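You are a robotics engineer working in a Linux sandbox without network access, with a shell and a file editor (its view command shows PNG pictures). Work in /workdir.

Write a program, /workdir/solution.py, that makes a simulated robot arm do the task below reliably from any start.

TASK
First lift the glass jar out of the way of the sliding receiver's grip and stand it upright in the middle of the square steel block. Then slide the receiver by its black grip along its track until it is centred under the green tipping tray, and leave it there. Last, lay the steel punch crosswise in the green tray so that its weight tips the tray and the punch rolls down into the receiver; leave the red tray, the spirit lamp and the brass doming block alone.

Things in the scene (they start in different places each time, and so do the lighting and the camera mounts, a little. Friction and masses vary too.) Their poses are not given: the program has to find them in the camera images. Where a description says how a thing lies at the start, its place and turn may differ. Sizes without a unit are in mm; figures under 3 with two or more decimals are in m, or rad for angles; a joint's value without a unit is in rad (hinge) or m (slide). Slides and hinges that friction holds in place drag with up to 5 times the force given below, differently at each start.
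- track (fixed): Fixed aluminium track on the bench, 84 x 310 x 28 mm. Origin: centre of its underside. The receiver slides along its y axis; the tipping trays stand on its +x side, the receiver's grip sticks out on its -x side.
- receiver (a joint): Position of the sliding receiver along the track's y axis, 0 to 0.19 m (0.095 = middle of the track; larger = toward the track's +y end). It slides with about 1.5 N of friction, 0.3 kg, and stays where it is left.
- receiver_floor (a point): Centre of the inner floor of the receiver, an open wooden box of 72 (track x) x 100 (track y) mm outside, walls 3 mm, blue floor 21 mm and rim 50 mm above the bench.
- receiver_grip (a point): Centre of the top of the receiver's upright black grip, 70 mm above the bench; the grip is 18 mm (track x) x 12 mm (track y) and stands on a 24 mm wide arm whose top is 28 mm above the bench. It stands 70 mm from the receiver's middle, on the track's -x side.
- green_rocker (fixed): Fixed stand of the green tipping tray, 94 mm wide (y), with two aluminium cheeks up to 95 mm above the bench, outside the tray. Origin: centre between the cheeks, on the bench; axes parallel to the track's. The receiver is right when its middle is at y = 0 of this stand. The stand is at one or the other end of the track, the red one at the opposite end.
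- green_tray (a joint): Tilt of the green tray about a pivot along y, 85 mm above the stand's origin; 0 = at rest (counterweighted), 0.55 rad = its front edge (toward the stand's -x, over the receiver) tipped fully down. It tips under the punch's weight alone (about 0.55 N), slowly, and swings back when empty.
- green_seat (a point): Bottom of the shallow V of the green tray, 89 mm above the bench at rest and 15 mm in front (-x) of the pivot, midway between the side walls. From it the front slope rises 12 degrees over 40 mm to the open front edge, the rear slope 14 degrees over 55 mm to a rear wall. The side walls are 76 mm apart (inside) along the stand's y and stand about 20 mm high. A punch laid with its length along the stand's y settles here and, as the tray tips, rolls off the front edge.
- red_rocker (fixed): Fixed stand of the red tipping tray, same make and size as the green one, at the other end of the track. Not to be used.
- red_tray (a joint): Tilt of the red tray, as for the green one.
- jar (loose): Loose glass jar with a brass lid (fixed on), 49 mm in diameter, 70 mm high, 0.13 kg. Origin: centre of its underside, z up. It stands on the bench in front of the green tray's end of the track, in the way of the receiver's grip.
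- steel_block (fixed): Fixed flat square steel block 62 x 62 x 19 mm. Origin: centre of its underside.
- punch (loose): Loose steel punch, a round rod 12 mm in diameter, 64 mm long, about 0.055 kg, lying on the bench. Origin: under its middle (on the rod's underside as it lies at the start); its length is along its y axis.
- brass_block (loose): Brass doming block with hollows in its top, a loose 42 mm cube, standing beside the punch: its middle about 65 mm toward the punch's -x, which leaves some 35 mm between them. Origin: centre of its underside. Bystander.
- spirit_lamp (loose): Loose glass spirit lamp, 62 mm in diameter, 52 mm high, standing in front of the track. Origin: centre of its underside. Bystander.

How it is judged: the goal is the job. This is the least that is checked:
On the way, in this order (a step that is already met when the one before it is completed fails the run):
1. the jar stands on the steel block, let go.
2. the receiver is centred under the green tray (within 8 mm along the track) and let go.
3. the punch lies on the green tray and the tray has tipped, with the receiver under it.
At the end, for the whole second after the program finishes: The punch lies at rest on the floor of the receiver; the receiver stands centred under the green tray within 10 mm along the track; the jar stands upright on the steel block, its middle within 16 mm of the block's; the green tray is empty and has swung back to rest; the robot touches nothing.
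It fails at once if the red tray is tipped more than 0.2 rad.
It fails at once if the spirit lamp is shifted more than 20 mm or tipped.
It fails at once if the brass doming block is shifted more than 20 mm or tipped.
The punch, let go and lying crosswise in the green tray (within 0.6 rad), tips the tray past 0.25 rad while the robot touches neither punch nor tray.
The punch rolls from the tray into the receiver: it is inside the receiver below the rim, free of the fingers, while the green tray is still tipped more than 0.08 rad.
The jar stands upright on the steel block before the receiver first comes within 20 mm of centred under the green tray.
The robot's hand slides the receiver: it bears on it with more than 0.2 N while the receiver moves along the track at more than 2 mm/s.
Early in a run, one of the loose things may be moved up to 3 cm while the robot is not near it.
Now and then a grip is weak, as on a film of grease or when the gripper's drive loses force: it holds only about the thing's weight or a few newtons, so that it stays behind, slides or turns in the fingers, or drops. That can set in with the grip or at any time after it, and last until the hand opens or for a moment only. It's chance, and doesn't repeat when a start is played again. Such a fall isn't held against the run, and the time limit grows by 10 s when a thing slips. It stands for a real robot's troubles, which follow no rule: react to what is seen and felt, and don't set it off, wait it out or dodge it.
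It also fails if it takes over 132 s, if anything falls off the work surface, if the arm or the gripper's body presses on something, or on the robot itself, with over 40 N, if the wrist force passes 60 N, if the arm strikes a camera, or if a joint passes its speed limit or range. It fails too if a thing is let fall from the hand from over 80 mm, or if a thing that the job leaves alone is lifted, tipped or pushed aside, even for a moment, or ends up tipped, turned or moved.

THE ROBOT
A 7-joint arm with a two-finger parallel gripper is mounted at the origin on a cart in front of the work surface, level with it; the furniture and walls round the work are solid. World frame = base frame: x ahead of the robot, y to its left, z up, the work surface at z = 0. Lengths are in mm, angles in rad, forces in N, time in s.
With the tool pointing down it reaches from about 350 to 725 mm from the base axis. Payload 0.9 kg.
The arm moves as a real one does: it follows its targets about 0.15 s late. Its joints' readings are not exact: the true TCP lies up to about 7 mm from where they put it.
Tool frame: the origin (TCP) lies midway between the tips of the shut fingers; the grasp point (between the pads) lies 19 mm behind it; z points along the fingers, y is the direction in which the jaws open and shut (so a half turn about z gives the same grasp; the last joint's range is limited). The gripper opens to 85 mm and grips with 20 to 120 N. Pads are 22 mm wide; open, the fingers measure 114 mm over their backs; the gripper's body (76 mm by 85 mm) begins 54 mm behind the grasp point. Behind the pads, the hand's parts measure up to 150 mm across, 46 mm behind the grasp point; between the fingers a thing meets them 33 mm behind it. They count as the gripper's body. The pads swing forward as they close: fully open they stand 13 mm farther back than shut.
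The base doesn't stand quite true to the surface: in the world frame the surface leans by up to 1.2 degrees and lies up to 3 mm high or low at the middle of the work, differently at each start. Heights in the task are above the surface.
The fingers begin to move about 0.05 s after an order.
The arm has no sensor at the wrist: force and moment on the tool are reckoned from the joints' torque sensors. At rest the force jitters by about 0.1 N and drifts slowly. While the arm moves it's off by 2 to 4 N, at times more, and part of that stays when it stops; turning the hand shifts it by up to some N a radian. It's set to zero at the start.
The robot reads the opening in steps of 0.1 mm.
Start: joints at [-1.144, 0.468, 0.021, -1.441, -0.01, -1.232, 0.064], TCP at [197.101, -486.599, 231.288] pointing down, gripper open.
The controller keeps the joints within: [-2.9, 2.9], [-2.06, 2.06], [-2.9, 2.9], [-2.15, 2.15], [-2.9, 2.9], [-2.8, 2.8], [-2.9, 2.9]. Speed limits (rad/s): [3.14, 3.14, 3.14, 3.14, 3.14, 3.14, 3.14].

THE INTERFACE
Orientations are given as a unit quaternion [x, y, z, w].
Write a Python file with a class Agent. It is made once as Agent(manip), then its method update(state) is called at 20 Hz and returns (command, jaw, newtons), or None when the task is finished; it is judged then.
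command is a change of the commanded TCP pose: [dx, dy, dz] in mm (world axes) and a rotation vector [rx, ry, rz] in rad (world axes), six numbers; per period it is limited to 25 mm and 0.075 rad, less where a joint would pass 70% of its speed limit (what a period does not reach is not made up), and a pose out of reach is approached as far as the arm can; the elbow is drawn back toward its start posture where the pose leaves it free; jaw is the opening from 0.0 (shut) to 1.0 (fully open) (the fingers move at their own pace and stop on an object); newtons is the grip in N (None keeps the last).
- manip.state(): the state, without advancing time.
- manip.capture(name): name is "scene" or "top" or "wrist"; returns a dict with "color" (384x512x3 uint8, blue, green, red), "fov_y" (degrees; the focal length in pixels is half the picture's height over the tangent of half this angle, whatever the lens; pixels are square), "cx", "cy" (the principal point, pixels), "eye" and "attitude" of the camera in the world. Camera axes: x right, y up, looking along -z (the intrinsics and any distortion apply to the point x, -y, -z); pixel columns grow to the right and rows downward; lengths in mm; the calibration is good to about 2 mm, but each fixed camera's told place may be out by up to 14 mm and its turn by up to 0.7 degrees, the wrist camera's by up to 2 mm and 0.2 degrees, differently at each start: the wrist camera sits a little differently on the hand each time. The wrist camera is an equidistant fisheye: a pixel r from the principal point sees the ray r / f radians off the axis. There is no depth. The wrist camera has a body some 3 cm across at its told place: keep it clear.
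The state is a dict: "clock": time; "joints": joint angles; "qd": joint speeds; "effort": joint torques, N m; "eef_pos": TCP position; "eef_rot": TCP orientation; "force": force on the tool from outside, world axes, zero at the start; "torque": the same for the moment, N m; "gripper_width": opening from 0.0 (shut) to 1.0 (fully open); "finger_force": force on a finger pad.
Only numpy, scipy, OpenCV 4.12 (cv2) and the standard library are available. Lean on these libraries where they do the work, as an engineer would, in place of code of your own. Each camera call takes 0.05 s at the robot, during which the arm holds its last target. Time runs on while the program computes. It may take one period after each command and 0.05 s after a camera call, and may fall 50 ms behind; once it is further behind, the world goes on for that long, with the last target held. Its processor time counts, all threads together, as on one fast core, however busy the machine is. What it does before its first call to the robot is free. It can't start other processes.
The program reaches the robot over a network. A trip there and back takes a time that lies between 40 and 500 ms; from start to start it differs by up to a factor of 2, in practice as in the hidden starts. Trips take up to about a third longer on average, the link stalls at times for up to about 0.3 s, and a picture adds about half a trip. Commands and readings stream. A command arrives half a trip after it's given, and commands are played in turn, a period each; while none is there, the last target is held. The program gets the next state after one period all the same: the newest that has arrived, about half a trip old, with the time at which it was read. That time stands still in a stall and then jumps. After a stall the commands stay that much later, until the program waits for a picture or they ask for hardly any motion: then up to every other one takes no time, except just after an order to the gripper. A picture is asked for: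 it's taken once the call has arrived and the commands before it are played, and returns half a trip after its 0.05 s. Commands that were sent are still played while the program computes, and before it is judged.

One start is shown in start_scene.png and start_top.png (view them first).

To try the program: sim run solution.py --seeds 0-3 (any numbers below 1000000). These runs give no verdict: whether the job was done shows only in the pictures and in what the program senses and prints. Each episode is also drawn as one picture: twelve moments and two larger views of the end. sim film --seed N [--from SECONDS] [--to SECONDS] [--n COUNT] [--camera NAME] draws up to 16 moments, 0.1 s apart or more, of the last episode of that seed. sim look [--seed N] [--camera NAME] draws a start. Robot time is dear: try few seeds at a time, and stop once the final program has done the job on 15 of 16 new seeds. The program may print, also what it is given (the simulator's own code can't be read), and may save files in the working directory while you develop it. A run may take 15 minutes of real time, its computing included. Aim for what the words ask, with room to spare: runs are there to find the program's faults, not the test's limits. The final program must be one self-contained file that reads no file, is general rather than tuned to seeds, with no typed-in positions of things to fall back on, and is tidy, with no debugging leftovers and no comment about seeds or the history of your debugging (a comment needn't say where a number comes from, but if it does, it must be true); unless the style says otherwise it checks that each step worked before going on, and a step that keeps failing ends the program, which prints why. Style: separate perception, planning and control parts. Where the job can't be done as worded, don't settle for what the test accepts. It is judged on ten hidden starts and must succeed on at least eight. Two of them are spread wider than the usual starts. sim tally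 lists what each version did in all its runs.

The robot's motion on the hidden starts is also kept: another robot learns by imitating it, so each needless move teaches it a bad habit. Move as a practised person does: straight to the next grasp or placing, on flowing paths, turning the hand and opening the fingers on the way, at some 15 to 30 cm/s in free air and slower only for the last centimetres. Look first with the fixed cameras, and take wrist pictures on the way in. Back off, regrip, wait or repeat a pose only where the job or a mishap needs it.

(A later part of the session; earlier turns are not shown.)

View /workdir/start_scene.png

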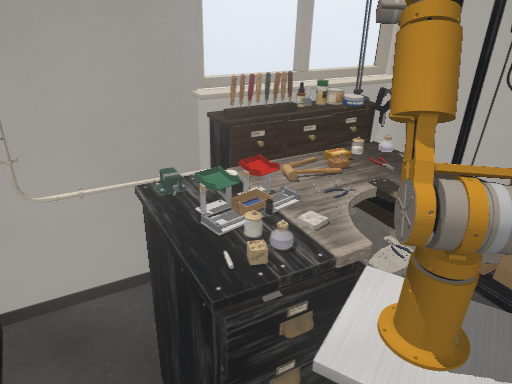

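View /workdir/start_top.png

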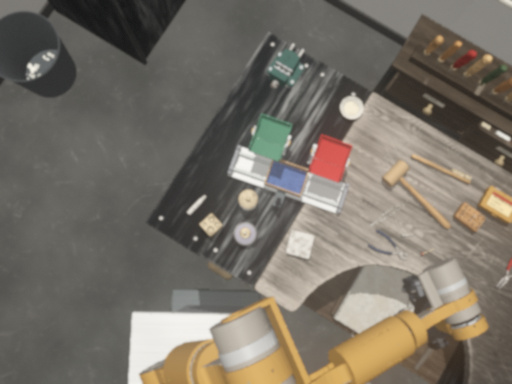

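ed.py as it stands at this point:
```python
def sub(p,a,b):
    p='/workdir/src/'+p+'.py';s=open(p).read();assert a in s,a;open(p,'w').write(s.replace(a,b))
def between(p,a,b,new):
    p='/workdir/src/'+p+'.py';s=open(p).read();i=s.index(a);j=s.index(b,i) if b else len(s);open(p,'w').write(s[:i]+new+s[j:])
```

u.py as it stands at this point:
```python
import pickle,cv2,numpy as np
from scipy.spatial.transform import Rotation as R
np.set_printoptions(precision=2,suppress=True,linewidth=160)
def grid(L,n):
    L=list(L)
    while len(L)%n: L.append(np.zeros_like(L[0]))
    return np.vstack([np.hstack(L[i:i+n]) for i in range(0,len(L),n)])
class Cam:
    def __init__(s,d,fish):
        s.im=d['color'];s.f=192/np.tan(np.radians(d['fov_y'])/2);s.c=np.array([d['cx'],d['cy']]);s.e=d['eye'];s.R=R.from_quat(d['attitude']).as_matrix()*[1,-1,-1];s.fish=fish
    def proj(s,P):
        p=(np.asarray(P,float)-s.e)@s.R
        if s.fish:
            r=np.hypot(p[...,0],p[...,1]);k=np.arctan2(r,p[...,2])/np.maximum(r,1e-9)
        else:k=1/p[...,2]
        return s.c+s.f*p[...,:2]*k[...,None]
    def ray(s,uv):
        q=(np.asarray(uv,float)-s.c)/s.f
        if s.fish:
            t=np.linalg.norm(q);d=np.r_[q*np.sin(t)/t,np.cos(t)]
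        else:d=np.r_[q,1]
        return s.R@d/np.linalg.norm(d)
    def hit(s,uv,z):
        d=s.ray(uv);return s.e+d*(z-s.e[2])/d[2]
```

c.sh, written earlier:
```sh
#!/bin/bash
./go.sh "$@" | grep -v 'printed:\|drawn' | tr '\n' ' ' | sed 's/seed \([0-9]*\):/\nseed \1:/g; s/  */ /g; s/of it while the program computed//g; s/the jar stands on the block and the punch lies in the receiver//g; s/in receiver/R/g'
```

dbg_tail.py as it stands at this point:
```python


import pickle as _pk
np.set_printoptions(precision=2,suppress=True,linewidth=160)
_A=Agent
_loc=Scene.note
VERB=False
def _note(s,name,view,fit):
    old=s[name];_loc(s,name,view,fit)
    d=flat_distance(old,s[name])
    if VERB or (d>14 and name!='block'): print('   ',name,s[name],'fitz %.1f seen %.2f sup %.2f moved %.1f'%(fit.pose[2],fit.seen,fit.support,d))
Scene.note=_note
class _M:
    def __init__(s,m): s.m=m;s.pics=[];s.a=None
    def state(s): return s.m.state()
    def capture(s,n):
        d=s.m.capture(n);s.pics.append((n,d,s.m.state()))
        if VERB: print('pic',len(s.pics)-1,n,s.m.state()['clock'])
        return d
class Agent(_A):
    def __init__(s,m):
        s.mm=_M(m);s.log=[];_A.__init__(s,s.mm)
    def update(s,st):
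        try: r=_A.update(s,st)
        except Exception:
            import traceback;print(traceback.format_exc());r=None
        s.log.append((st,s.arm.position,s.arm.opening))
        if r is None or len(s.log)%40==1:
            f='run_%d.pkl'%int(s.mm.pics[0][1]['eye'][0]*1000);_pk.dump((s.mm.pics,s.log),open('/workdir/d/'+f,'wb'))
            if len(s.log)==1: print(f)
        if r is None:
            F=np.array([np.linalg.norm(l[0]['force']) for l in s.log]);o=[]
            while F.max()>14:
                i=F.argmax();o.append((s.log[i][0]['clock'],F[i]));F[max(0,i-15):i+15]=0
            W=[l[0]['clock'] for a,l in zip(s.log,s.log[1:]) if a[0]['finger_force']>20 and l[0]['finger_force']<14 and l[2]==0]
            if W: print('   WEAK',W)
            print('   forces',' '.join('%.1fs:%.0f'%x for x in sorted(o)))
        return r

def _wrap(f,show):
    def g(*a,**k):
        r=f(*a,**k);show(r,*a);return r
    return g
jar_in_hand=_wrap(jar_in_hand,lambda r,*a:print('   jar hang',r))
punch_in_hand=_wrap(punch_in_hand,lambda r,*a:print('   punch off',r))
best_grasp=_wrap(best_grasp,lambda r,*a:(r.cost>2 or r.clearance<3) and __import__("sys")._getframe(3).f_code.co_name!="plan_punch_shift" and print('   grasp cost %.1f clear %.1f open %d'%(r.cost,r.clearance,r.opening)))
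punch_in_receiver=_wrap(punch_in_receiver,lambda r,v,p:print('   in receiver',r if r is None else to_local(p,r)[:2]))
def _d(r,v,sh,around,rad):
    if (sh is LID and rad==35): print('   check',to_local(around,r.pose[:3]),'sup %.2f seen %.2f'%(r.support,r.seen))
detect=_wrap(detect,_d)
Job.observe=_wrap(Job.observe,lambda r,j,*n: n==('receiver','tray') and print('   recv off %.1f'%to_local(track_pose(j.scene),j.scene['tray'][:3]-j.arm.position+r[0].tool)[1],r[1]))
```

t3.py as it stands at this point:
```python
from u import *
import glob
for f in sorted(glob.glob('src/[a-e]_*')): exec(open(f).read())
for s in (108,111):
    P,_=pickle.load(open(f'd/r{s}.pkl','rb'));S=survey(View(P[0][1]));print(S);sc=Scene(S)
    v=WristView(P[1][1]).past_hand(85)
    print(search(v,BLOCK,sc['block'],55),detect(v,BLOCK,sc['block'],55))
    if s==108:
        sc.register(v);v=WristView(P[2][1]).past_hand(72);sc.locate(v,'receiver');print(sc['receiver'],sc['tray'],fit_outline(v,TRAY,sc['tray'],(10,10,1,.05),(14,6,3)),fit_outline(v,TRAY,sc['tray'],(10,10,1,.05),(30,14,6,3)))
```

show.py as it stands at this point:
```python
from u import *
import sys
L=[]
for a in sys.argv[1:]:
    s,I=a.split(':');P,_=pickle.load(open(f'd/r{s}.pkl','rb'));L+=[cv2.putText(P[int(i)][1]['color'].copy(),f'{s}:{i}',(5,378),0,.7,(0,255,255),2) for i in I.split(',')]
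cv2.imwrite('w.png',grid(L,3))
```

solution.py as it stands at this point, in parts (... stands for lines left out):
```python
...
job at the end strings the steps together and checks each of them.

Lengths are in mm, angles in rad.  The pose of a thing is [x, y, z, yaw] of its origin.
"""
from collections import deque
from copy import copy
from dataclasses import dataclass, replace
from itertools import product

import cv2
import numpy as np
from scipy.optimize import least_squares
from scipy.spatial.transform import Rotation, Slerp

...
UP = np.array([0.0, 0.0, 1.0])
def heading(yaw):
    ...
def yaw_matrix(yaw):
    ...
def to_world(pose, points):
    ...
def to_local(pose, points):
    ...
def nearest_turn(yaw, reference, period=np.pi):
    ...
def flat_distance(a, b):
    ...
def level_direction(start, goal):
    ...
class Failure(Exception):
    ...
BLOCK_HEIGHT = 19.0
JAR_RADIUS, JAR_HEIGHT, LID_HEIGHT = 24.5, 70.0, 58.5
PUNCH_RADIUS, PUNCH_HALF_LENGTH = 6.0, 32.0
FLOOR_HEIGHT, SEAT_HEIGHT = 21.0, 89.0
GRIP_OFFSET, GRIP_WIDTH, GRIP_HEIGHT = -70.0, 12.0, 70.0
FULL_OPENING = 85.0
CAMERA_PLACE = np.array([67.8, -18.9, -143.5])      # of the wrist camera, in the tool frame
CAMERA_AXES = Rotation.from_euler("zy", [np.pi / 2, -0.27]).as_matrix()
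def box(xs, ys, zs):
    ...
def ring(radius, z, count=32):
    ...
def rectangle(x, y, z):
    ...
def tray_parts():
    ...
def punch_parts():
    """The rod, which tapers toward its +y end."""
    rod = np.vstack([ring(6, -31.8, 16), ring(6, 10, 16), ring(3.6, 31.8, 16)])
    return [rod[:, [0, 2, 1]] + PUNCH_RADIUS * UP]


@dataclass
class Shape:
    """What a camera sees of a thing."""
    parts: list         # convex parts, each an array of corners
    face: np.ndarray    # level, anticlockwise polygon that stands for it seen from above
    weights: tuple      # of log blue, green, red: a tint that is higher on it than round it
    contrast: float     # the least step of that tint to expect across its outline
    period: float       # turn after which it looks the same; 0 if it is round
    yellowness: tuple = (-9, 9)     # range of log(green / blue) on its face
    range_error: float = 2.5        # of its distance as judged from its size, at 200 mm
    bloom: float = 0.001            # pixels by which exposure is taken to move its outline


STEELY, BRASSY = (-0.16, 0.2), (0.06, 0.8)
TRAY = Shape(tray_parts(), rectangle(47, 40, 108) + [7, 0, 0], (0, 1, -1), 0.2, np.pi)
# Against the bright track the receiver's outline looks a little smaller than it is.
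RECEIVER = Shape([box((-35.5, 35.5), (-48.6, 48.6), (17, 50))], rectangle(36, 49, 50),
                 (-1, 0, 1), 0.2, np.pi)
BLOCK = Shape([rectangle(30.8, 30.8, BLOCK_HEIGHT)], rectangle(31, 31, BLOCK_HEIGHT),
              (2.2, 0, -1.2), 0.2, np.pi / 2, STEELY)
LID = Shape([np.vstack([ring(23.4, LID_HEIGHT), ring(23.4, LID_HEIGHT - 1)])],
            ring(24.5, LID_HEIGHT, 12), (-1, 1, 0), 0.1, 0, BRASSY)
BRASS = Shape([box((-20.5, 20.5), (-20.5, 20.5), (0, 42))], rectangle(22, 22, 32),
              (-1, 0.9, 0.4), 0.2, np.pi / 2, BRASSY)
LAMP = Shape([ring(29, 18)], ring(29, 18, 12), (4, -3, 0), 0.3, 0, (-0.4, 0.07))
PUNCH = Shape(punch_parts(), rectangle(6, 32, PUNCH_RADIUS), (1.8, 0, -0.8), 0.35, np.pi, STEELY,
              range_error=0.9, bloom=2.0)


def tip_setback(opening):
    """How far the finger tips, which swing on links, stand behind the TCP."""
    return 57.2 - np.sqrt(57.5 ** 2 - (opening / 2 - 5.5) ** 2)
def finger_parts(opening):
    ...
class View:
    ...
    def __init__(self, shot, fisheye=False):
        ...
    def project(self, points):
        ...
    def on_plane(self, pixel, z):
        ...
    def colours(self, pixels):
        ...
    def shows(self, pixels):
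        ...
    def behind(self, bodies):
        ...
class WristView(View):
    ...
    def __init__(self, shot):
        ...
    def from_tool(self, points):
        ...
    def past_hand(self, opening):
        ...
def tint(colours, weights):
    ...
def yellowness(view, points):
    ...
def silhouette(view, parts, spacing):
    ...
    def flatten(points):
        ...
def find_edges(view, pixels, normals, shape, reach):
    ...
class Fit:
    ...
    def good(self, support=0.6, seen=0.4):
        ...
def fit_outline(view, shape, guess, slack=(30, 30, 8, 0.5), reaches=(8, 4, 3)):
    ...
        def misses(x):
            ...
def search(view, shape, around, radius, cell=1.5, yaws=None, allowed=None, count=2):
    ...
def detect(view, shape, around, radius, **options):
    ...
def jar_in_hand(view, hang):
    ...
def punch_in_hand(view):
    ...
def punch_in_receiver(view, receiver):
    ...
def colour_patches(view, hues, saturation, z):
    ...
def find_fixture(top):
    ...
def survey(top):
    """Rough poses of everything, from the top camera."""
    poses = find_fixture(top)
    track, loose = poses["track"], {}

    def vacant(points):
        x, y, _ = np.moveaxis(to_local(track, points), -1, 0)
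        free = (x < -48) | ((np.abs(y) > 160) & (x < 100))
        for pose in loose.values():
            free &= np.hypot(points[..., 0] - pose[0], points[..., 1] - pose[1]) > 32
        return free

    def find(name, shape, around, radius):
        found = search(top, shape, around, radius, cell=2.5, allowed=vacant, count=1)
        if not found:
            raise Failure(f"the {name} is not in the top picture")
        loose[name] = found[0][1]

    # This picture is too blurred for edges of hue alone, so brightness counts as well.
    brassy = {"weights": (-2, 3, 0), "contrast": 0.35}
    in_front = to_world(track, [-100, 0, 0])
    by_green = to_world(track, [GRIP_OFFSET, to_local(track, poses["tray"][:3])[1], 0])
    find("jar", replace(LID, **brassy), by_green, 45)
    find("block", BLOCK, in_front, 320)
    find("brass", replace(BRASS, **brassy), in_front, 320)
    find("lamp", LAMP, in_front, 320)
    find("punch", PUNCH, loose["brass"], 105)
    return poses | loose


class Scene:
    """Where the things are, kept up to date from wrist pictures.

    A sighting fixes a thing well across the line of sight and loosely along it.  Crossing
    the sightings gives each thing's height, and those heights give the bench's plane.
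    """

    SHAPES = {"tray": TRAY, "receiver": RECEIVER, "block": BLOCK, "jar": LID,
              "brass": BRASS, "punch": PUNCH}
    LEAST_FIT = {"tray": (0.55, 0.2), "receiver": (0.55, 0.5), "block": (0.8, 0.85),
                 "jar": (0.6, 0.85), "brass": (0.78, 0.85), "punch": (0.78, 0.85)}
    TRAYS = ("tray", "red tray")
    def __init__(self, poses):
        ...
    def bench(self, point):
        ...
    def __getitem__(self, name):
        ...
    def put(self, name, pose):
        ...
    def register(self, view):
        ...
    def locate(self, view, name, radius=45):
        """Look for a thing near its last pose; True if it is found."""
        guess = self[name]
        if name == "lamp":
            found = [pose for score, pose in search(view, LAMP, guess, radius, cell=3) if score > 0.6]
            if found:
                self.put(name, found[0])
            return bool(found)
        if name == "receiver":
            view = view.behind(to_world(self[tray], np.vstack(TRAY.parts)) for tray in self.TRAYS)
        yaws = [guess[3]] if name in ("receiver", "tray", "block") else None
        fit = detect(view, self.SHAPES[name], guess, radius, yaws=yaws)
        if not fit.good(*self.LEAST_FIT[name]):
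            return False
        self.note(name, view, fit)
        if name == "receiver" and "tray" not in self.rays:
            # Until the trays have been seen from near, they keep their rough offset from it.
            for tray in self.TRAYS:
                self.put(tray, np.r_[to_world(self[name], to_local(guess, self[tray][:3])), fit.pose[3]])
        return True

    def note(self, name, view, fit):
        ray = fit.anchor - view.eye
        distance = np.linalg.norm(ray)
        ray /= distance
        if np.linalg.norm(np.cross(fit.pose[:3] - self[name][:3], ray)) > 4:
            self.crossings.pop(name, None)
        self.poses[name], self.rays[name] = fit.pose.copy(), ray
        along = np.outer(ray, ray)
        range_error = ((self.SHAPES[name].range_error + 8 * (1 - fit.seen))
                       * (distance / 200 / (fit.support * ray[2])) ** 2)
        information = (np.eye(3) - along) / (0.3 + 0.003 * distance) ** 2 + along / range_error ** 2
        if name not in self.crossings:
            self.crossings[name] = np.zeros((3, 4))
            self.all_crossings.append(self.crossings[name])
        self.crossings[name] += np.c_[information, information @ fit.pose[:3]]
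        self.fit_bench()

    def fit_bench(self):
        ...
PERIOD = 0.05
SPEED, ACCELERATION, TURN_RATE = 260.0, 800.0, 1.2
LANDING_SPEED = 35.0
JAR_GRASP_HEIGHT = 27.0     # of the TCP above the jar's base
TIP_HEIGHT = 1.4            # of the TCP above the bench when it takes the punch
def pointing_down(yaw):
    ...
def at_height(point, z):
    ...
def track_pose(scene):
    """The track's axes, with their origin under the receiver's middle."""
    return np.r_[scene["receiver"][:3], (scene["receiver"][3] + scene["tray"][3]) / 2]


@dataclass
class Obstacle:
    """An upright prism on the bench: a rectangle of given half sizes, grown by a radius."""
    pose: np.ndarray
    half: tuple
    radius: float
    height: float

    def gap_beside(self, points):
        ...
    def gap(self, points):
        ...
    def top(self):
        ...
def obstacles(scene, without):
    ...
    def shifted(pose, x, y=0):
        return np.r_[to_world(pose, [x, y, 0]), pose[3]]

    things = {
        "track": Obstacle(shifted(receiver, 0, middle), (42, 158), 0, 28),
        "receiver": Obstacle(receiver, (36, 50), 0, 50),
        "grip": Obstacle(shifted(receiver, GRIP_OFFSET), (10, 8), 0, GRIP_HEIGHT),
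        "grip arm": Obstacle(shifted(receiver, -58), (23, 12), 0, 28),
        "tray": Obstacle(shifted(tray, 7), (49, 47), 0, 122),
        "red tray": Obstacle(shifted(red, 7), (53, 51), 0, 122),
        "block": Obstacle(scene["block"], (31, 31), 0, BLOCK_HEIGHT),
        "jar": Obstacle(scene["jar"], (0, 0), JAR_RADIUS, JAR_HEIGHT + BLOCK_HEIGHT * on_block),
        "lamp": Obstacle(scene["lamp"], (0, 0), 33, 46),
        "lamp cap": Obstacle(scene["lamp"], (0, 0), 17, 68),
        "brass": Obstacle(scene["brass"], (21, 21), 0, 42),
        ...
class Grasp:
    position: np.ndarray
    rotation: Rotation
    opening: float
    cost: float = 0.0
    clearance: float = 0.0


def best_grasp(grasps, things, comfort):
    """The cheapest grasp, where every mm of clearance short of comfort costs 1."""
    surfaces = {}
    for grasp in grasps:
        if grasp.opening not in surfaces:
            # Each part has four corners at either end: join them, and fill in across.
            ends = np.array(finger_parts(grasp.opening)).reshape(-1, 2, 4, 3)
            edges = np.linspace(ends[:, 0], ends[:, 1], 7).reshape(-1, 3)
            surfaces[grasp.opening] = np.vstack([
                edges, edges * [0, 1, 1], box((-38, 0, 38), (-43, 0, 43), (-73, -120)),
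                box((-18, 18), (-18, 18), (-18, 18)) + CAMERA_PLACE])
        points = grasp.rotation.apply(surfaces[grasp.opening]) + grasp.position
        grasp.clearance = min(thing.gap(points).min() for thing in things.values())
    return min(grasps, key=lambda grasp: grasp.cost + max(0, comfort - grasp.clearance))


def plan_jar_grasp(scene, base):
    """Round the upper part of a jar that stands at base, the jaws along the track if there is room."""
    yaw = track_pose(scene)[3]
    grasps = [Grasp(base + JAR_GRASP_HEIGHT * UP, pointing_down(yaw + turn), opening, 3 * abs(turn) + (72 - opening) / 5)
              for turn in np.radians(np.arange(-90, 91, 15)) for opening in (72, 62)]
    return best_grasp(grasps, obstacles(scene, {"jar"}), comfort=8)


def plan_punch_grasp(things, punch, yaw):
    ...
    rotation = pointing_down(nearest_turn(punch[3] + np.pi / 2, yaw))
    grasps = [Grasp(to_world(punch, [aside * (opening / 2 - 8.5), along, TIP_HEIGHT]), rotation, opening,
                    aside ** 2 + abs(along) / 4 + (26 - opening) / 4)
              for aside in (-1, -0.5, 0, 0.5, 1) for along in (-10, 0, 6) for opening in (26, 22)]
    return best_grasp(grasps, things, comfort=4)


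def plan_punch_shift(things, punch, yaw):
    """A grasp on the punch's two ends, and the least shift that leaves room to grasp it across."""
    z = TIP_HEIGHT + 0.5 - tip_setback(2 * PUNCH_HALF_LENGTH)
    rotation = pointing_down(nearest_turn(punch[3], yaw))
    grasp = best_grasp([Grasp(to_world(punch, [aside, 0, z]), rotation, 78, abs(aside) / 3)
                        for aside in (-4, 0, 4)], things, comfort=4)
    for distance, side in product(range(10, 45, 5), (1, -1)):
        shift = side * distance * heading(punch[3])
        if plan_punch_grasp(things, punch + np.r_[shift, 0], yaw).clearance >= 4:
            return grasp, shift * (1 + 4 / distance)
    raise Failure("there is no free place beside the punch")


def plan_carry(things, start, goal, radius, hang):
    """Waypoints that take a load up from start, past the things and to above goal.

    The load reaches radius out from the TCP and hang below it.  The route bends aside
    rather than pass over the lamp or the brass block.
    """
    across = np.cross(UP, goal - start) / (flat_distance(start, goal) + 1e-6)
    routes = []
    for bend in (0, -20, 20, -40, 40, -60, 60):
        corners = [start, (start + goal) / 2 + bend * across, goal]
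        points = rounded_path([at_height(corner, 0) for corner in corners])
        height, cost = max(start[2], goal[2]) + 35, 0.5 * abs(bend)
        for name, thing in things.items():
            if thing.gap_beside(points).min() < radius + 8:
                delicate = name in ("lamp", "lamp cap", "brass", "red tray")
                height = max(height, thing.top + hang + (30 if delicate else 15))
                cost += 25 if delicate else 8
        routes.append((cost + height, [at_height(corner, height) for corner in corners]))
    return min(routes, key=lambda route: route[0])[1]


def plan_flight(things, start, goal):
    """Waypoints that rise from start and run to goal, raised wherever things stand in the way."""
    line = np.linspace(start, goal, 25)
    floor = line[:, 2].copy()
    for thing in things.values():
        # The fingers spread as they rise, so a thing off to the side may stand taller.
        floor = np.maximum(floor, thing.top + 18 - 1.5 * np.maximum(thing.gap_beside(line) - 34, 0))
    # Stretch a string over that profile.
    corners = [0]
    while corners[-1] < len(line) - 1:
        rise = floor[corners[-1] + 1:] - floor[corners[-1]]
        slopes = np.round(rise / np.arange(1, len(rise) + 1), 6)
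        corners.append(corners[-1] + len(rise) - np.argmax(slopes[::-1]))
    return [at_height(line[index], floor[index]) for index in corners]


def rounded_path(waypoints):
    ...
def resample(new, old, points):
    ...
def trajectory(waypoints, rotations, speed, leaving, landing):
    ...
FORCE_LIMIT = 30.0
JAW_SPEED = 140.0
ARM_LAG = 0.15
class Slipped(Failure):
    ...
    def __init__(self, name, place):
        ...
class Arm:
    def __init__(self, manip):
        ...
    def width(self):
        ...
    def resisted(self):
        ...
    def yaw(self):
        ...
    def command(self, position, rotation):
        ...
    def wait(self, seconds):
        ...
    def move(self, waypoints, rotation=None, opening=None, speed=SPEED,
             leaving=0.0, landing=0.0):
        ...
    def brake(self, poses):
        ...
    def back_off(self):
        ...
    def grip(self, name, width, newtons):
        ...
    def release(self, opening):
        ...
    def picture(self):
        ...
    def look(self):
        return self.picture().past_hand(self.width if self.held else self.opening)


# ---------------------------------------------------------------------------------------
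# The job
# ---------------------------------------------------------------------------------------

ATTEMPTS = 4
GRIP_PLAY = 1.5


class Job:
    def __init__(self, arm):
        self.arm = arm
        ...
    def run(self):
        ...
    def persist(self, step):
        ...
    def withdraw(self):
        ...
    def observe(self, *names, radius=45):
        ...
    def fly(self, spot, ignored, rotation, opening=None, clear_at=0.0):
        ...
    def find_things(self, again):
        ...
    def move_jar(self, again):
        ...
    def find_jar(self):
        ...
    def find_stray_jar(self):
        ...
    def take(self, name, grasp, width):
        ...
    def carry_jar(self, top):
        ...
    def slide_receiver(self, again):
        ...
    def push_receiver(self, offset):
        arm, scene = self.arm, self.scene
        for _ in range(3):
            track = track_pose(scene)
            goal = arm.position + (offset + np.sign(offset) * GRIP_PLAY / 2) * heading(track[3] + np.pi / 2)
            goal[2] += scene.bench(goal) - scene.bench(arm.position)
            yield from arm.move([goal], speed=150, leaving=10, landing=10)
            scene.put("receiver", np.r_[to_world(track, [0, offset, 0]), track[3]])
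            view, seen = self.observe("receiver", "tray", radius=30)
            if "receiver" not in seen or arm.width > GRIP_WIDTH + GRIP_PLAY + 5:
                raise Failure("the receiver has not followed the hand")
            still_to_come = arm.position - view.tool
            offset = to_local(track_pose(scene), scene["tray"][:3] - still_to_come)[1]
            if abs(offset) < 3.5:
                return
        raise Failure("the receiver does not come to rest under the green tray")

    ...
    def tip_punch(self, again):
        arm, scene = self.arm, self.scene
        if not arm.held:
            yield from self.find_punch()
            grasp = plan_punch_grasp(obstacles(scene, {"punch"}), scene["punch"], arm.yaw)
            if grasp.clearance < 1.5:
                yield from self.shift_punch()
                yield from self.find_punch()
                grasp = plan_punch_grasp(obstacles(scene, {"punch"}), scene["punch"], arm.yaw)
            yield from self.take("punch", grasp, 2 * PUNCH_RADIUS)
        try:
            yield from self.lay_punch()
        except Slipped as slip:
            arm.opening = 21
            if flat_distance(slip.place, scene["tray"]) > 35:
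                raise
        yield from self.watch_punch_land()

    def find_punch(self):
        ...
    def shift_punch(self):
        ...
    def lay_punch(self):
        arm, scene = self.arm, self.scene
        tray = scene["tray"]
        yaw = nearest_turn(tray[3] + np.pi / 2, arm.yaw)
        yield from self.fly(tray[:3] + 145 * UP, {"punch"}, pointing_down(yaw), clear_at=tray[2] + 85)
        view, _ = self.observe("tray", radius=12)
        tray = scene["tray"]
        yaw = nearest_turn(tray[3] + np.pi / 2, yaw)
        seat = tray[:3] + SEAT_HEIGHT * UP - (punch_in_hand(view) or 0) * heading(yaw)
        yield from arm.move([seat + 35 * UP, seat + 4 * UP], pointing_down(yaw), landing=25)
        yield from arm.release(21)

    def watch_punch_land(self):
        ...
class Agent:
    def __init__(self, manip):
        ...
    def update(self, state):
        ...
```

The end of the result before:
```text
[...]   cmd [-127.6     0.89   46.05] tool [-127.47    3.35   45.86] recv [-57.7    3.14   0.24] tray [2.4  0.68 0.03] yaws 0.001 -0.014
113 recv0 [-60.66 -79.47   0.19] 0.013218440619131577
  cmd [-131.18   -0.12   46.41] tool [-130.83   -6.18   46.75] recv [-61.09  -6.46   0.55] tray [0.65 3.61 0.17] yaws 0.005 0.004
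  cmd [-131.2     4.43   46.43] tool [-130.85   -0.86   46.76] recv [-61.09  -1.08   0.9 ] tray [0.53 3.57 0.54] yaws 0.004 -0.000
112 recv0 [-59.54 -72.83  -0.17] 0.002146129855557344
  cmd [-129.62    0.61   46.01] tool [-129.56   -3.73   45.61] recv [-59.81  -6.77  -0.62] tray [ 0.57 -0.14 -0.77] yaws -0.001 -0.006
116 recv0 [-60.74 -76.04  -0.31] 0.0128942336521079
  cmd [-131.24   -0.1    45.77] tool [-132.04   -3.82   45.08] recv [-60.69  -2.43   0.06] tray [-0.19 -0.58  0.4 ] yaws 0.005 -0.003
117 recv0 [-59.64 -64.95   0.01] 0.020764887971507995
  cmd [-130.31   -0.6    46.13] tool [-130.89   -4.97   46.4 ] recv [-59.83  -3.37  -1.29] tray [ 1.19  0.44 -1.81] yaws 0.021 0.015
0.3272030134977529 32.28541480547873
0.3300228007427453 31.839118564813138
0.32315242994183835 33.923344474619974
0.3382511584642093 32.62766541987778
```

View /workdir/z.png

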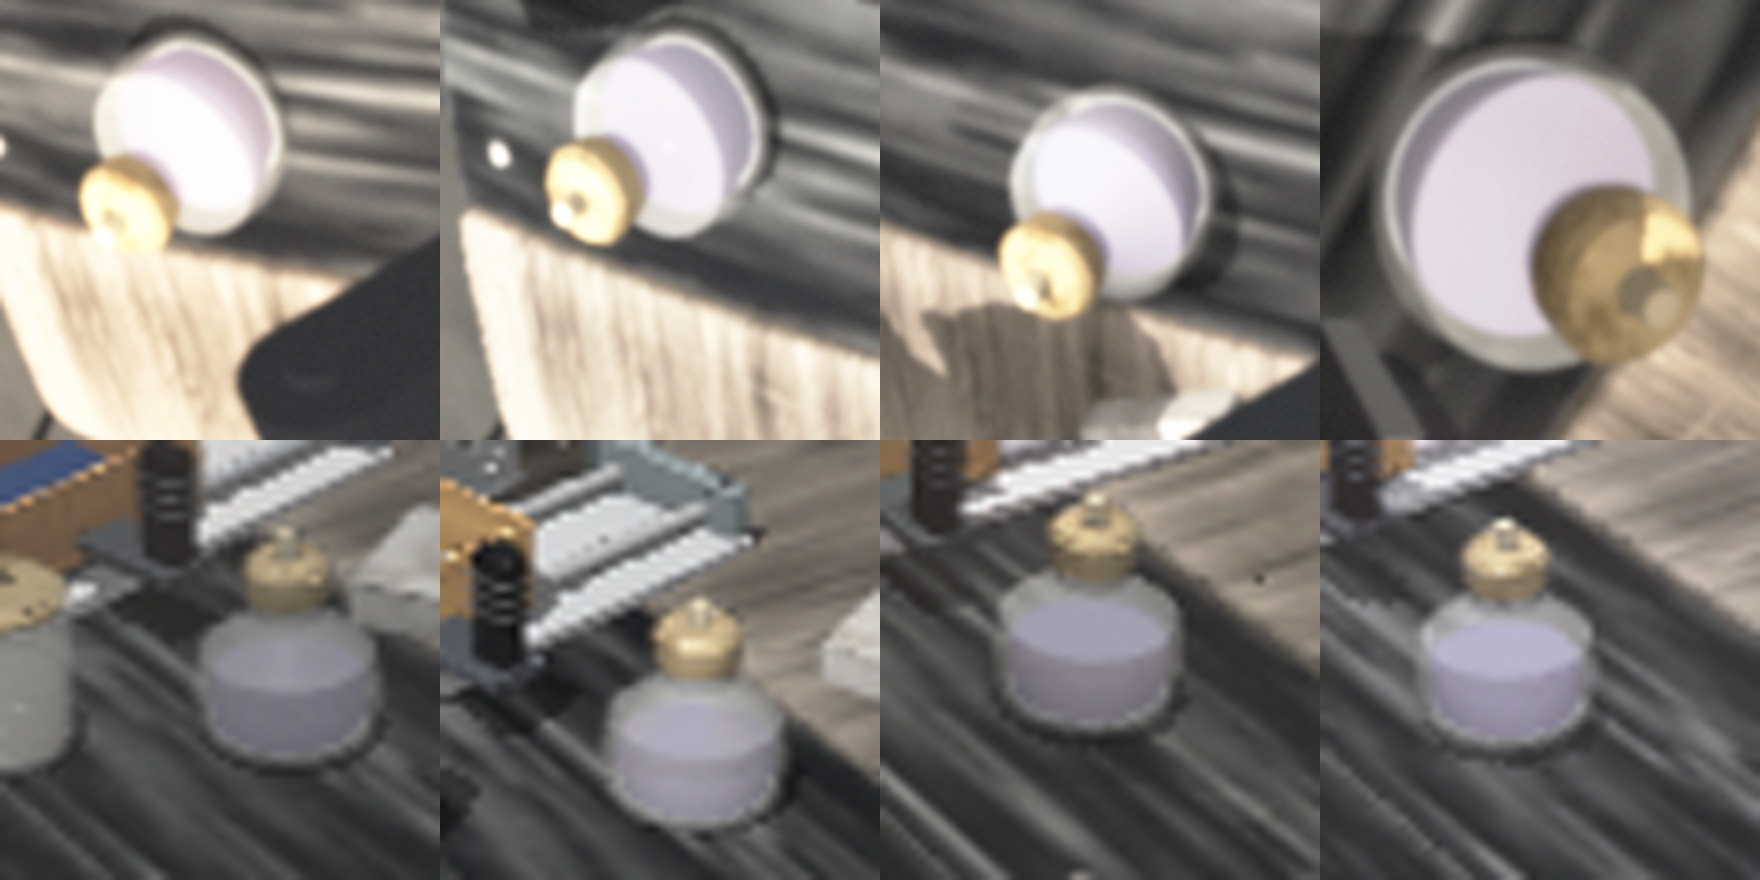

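```bash
cd /workdir; python3 - <<'E'
from ed import *
sub('a_core',"from itertools","from functools import cache\nfrom itertools")
sub('b_shapes',"LAMP = Shape([ring(29, 18)], ring(29, 18, 12), ","LAMP = Shape([np.vstack([ring(30, 3), ring(30, 26)])], ring(30, 18, 12),\n             ")
between('d_scene','''        if name == "lamp":''','''        if name == "receiver":
            view =''',"")
sub('d_scene','''"brass": BRASS, "punch"''','''"lamp": LAMP, "brass": BRASS, "punch"''')
sub('d_scene','''"jar": (0.6, 0.85), ''','''"jar": (0.6, 0.85), "lamp": (0.4, 0.6), ''')
sub('b_shapes',"(-0.4, 0.07))","(-0.4, 0.07), range_error=10)")
sub('d_scene','''        along = np.outer(ray, ray)
''','''        if name == "lamp":      # its glassy outline is too vague to tell a height by
            return
        along = np.outer(ray, ray)
''')
sub('b_shapes',", range_error=10)",")")
sub('e_plan','''        "lamp": Obstacle(scene["lamp"], (0, 0), 33, 46),
        "lamp cap": Obstacle(scene["lamp"], (0, 0), 17, 68),
        "brass": Obstacle(scene["brass"], (21, 21), 0, 42),''','''        "lamp": Obstacle(scene["lamp"], (0, 0), 32, 42, delicate=True),
        "lamp cap": Obstacle(scene["lamp"], (0, 0), 16, 65, delicate=True),
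        "brass": Obstacle(scene["brass"], (21, 21), 0, 42, delicate=True),''')
sub('e_plan',"(53, 51), 0, 122)","(53, 51), 0, 122, delicate=True)")
sub('e_plan',"    height: float\n","    height: float\n    delicate: bool = False\n")
sub('e_plan','''                delicate = name in ("lamp", "lamp cap", "brass", "red tray")\n''',"")
sub('e_plan',"if delicate else","if thing.delicate else")
sub('e_plan',"        for name, thing in things.items():\n            if thing.gap_b","        for thing in things.values():\n            if thing.gap_b")
between('e_plan',"def best_grasp","def plan_jar_grasp",'''@cache
def hand_points(opening):
    """Points spread over the fingers, the gripper's body and the camera, in the tool frame."""
    ends = np.array(finger_parts(opening)).reshape(-1, 2, 4, 3)
    edges = np.linspace(ends[:, 0], ends[:, 1], 7).reshape(-1, 3)
    return np.vstack([edges, edges * [0, 1, 1], box((-38, 0, 38), (-43, 0, 43), (-73, -120)),
                      box((-18, 18), (-18, 18), (-18, 18)) + CAMERA_PLACE])


def clearance(things, position, rotation, opening):
    points = rotation.apply(hand_points(opening)) + position
    return min(thing.gap(points).min() for thing in things.values())


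def best_grasp(grasps, things, comfort):
    """The cheapest grasp, where every mm of clearance short of comfort costs 1."""
    for grasp in grasps:
        grasp.clearance = clearance(things, grasp.position, grasp.rotation, grasp.opening)
    return min(grasps, key=lambda grasp: grasp.cost + max(0, comfort - grasp.clearance))


''')
between('e_plan',"def plan_punch_shift","def plan_carry",'''def plan_punch_shift(things, punch, yaw):
    """A grasp on the punch's two ends, and the least shift that leaves room to grasp it across."""
    z = TIP_HEIGHT + 0.5 - tip_setback(2 * PUNCH_HALF_LENGTH)
    endwise, across = pointing_down(nearest_turn(punch[3], yaw)), pointing_down(punch[3] + np.pi / 2)
    grasp = best_grasp([Grasp(to_world(punch, [aside, 0, z]), endwise, 76, abs(aside) / 3)
                        for aside in (-4, 0, 4)], things, comfort=4)
    shifts = [yaw_matrix(punch[3]) @ [x, y, 0] for x in range(-40, 41, 8) for y in range(-80, 81, 10)]
    # Away from the track lies the edge of the bench.
    shifts.sort(key=lambda shift: np.linalg.norm(shift) + 0.6 * flat_distance(punch[:3] + shift, things["grip"].pose))
    for shift in shifts:
        if clearance(things, punch[:3] + shift + TIP_HEIGHT * UP, across, 26) > 6 and all(
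                clearance(things, grasp.position + share * shift, endwise, 76) > 2 for share in (0.25, 0.5, 0.75, 1)):
            return grasp, shift
    raise Failure("there is no free place near the punch")


''')
sub('g_job','self.observe("receiver", "tray", radius=30)','self.observe("receiver", radius=30)')
sub('g_job',"seat + 4 * UP","seat + 6 * UP")
sub('g_job',"arm.release(21)","arm.release(20)")
sub('g_job',"arm.opening = 21","arm.opening = 20")
sub('g_job',"ATTEMPTS = 4","ATTEMPTS = 5")
s=open('dbg_tail.py').read().replace("n==('receiver','tray')","n==('receiver',)")
open('dbg_tail.py','w').write(s)
E
cat > t6.py <<'E'
from u import *
import glob,sys
for f in sorted(glob.glob('src/[a-e]_*')): exec(open(f).read())
for s in range(int(sys.argv[1]),int(sys.argv[2])):
    P,log=pickle.load(open(f'd/r{s}.pkl','rb'));sc=Scene(survey(View(P[0][1])))
    v=WristView(P[1][1]).past_hand(85);sc.register(v);l0=sc['lamp'];o=[]
    for n in ("receiver","jar","brass","punch"): sc.locate(v,n)
    v=WristView(P[2][1]).past_hand(72)
    for n in ("receiver","tray","jar","brass","punch","block"): sc.locate(v,n)
    for i,j in ((1,85),(4,68),(6,26)):
        sc.put('lamp',l0);o.append((sc['lamp']-l0)[:2].round(1) if sc.locate(WristView(P[i][1]).past_hand(j),'lamp') else None)
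    T=sc['tray'];v=WristView(P[-1][1]).past_hand(21);sc.put('receiver',np.r_[to_world(T,[-61,0,0]),T[3]]);a=sc.locate(v,'tray',12),sc.locate(v,'receiver',30)
    print(s,'lamp',*o,' end view: tray moved',to_local(T,sc['tray'][:3])[:2],'receiver off %.1f'%to_local(sc['tray'],sc['receiver'][:3])[1],a)
E
python3 t6.py 100 124; ./c.sh 115,122; sim tally | tail -4
```

```text
100 lamp [-2.2  0.7] None None  end view: tray moved [ 0.94 -0.89] receiver off 1.2 (True, True)
101 lamp [-2.1  2. ] None [-1.   0.6]  end view: tray moved [ 0.22 -0.4 ] receiver off -1.7 (True, True)
102 lamp None None None  end view: tray moved [-1.06 -2.02] receiver off 1.8 (True, True)
103 lamp [-1.4  1.6] [-0.1  2.5] [-3.8 -4.9]  end view: tray moved [1.02 0.86] receiver off -2.5 (True, True)
104 lamp [0.8 3.2] [1.3 4.3] None  end view: tray moved [-0.69 -0.05] receiver off 0.1 (True, True)
105 lamp [-4.   0.6] [-3.5  2.2] None  end view: tray moved [-3.02 -0.73] receiver off -0.7 (True, True)
106 lamp [-3.3  1.4] [-3.5  2. ] None  end view: tray moved [-0.95  1.44] receiver off 1.0 (True, True)
107 lamp [-2.2 10.6] None [-16.6  -9.8]  end view: tray moved [-0.32 -1.22] receiver off -2.1 (True, True)
108 lamp [-4.  -0.4] [-3.7 -0.3] None  end view: tray moved [3.16 0.61] receiver off -0.5 (True, True)
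109 lamp None None None  end view: tray moved [-1.28  0.64] receiver off -0.2 (True, True)
110 lamp [-2.2  2.1] [-3.   3.1] [-6.  -3.4]  end view: tray moved [2.97 0.2 ] receiver off 0.7 (True, True)
111 lamp [-1.6  2.1] None None  end view: tray moved [-0.23  0.56] receiver off -2.9 (True, True)
112 lamp [-1.2  2.9] [-1.8  3.8] None  end view: tray moved [-1.22 -1.04] receiver off -2.5 (True, True)
113 lamp [-4.1  3.6] [-2.3  4.6] None  end view: tray moved [-2.83  1.27] receiver off -3.6 (True, True)
114 lamp [-0.4  2.8] None None  end view: tray moved [-0.73  0.8 ] receiver off -0.5 (True, True)
115 lamp [-0.8  2. ] [-0.8  2.3] [-4.6 -1.5]  end view: tray moved [0. 0.] receiver off -0.0 (False, False)
116 lamp [0.4 3.6] [0.5 3.7] None  end view: tray moved [-1.36 -4.07] receiver off 2.9 (True, True)
117 lamp [-5.9 -2.8] None None  end view: tray moved [-0.35 -1.22] receiver off -1.4 (True, True)
118 lamp [-2.2  3.2] [-1.6  4. ] [-4.9 -2.8]  end view: tray moved [ 0.26 -1.25] receiver off -1.7 (True, True)
119 lamp [-1.5  2.7] None [-0.2  3.1]  end view: tray moved [ 1.72 -0.7 ] receiver off -5.1 (True, True)
120 lamp [-0.6  3.4] [-0.7  3.9] [-5.4 -4. ]  end view: tray moved [ 1.5  -3.42] receiver off -0.8 (True, True)
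121 lamp [-1.5  4.6] [-1.4  5.3] None  end view: tray moved [-2.57 -1.55] receiver off -2.8 (True, True)
122 lamp [-0.6  2.4] [-0.6  2.1] [-3.5 -1.2]  end view: tray moved [0. 0.] receiver off 0.0 (False, False)
123 lamp None None [-3.7 -4.4]  end view: tray moved [ 1.51 -1.21] receiver off 0.1 (True, True)

seed 115: ran (27.27 s, 0.56 s ) peaks : {'wrist_N': 9.83, 'joint_speed': 0.37} jar hang [-0.77 -0.38 32.06] check [-1.09 -0.23 -0.28] sup 0.84 seen 1.00 recv off -0.5 {'receiver'} grasp cost 0.2 clear 2.6 open 26 punch off 1.25 R [-13.25 0.85] R [-5.13 1.49] R [-5.13 1.43] Done: . forces 
seed 122: ran (25.97 s, 0.47 s ) peaks : {'wrist_N': 11.85, 'joint_speed': 0.35} jar hang [-0.23 0.05 32.53] check [-3.94 -2.29 -2.41] sup 0.84 seen 1.00 recv off 0.6 {'receiver'} grasp cost 0.2 clear 1.7 open 26 punch off 3.0 R [-26.01 7.16] R [-25.82 7.1 ] Done: . forces 2 run version 9, dev.py: 12 runs, on seeds 100-111; peak wrist force 20 N, highest fall 64 mm, largest shift of a thing to be left alone 0 mm
version 10, dev.py: 14 runs, on seeds 108,111-123; peak wrist force 27 N, highest fall 63 mm, largest shift of a thing to be left alone 0 mm
version 11, dev.py: 2 runs, on seeds 115,122; peak wrist force 12 N, highest fall 64 mm, largest shift of a thing to be left alone 0 mm
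The program as it stands hasn't run.
```

```bash
cd /workdir; python3 - <<'E'
from ed import *
between('b_shapes',"LAMP = Shape","PUNCH = Shape",'''LAMP = Shape([], ring(29, 18, 12), (4, -3, 0), 0.3, 0, (-0.4, 0.07))
LAMP_CAP = Shape([np.vstack([ring(12.5, 46), ring(14, 57)])], ring(14.5, 54, 8), (-1, 1, 0), 0.1, 0, BRASSY)
''')
sub('d_scene','"lamp": LAMP,','"lamp": LAMP_CAP,')
sub('d_scene','"lamp": (0.4, 0.6)','"lamp": (0.65, 0.7)')
sub('d_scene',"its glassy outline is too vague to tell a height by","its cap is too small to tell a height by")
E
python3 t6.py 100 124 | cut -d'e' -f1-9 | sed 's/end view.*//' > o1; cat > t7.py <<'E'
from u import *
import glob,sys
for f in sorted(glob.glob('src/[a-e]_*')): exec(open(f).read())
L=[]
for s in range(100,124):
    P,log=pickle.load(open(f'd/r{s}.pkl','rb'));sc=Scene(survey(View(P[0][1])))
    if s==119: del P[3:5]
    v=WristView(P[1][1]).past_hand(85);sc.register(v)
    for n in ("receiver","jar","brass","punch"): sc.locate(v,n)
    v2=v=WristView(P[2][1]).past_hand(72)
    for n in ("receiver","tray","jar","brass","punch","block"): sc.locate(v,n)
    T=sc['tray'];T2=sc.poses['tray'];v=WristView(P[5][1]).past_hand(13);sc.put('receiver',np.r_[to_world(T,[-61,0,0]),T[3]]);sc.locate(v,'receiver',30);sc.locate(v,'tray',30)
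    def ends(v,T):
        # green extent along a line just behind the front edge, at wall-top height
        y=np.arange(-55,55,.2);g=tint(v.colours(v.project(to_world(T,np.c_[0*y-33,y,0*y+116]))[None]),TRAY.weights)[0];k=y[g>.5*np.median(g)];return np.array([k.min()+k.max(),k.max()-k.min()])/2
    print(s,'close-far %.1f'%to_local(T,sc['tray'][:3])[1],'pic2 mid,half',ends(v2,T))
    if s in(119,113,114,116):
        for vv,pp in((v2,T2),(v,sc.poses['tray'])):
            im=cv2.resize(vv.image.astype(np.uint8)[:100,120:460],None,fx=3,fy=3)
            for u in vv.project(silhouette(vv,[to_world(pp,q) for q in TRAY.parts],2)[0]): cv2.circle(im,tuple(np.rint((u-[120,0])*3+1).astype(int).tolist()),1,(255,0,255),-1)
            L.append(im)
cv2.imwrite('z.png',grid(L,2))
E
python3 t7.py > o2; paste o2 o1
```

View /workdir/z.png

```text
100 close-far -0.1 pic2 mid,half [-0.3 39.9]	100 lamp [-4.   2.1] None None  
101 close-far 0.8 pic2 mid,half [-0.2 39.8]	101 lamp [-1.  -1.6] None None  
102 close-far 0.2 pic2 mid,half [-0.1 39.7]	102 lamp None None None  
103 close-far 0.0 pic2 mid,half [ 0.4 40. ]	103 lamp [-0.1 -1.3] [0.1 0.6] None  
104 close-far -0.0 pic2 mid,half [ 0.1 39.7]	104 lamp [ 1.3 -1.2] [ 1.6 -0.1] None  
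105 close-far -0.5 pic2 mid,half [-0.3 39.7]	105 lamp [-3. -1.] [-2.9  1.6] None  
106 close-far 0.1 pic2 mid,half [-0.5 39.7]	106 lamp [-2.9 -0.4] [-2.8  0.3] None  
107 close-far 0.7 pic2 mid,half [ 0.4 39.8]	107 lamp [-2.  8.] None [-5.2 -3.7]  
108 close-far -0.0 pic2 mid,half [ 0. 40.]	108 lamp [-4.6  0.1] [-4.2  0.4] None  
109 close-far 0.5 pic2 mid,half [ 0.2 40.4]	109 lamp None None None  
110 close-far -0.4 pic2 mid,half [-0.3 40.3]	110 lamp [-2.5  0.9] [-3.2  2.3] [-5.8 -4.7]  
111 close-far 0.5 pic2 mid,half [-0.3 39.7]	111 lamp [-4.   0.9] None None  
112 close-far -0.1 pic2 mid,half [ 0.  40.2]	112 lamp [-3.7 -0.7] [-4.3  1.1] None  
113 close-far 3.6 pic2 mid,half [ 3.5 40.3]	113 lamp [-2.3  1.4] [-1.6  2.9] None  
114 close-far 5.2 pic2 mid,half [ 0.1 40.3]	114 lamp [-0.6  1.4] None None  
115 close-far -0.1 pic2 mid,half [ 0.3 38.7]	115 lamp [-0.5 -2. ] [-0.4 -1.5] [-2.  -3.8]  
116 close-far -0.6 pic2 mid,half [-0.1 39.7]	116 lamp [-2.4  1.1] [-2.2  1.9] None  
117 close-far 0.4 pic2 mid,half [-0.2 39.4]	117 lamp [-4.6 -1.3] None None  
118 close-far 0.1 pic2 mid,half [ 0.  39.4]	118 lamp [-3.5 -1.5] None None  
119 close-far -0.2 pic2 mid,half [-0.2 39.6]	119 lamp [-2.9 -2.8] None [-2.4 -1.4]  
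120 close-far 0.6 pic2 mid,half [ 0.1 39.7]	120 lamp [0.5 1.9] [-0.2  2.9] None  
121 close-far 0.3 pic2 mid,half [ 0.2 39.4]	121 lamp [-1.2  3.1] [-1.1  3.9] None  
122 close-far -0.1 pic2 mid,half [-0.1 39.5]	122 lamp [-3.2  0.8] [-3.1  0.7] [-4.4  0.3]  
123 close-far 0.5 pic2 mid,half [-0.2 40. ]	123 lamp None None None
```

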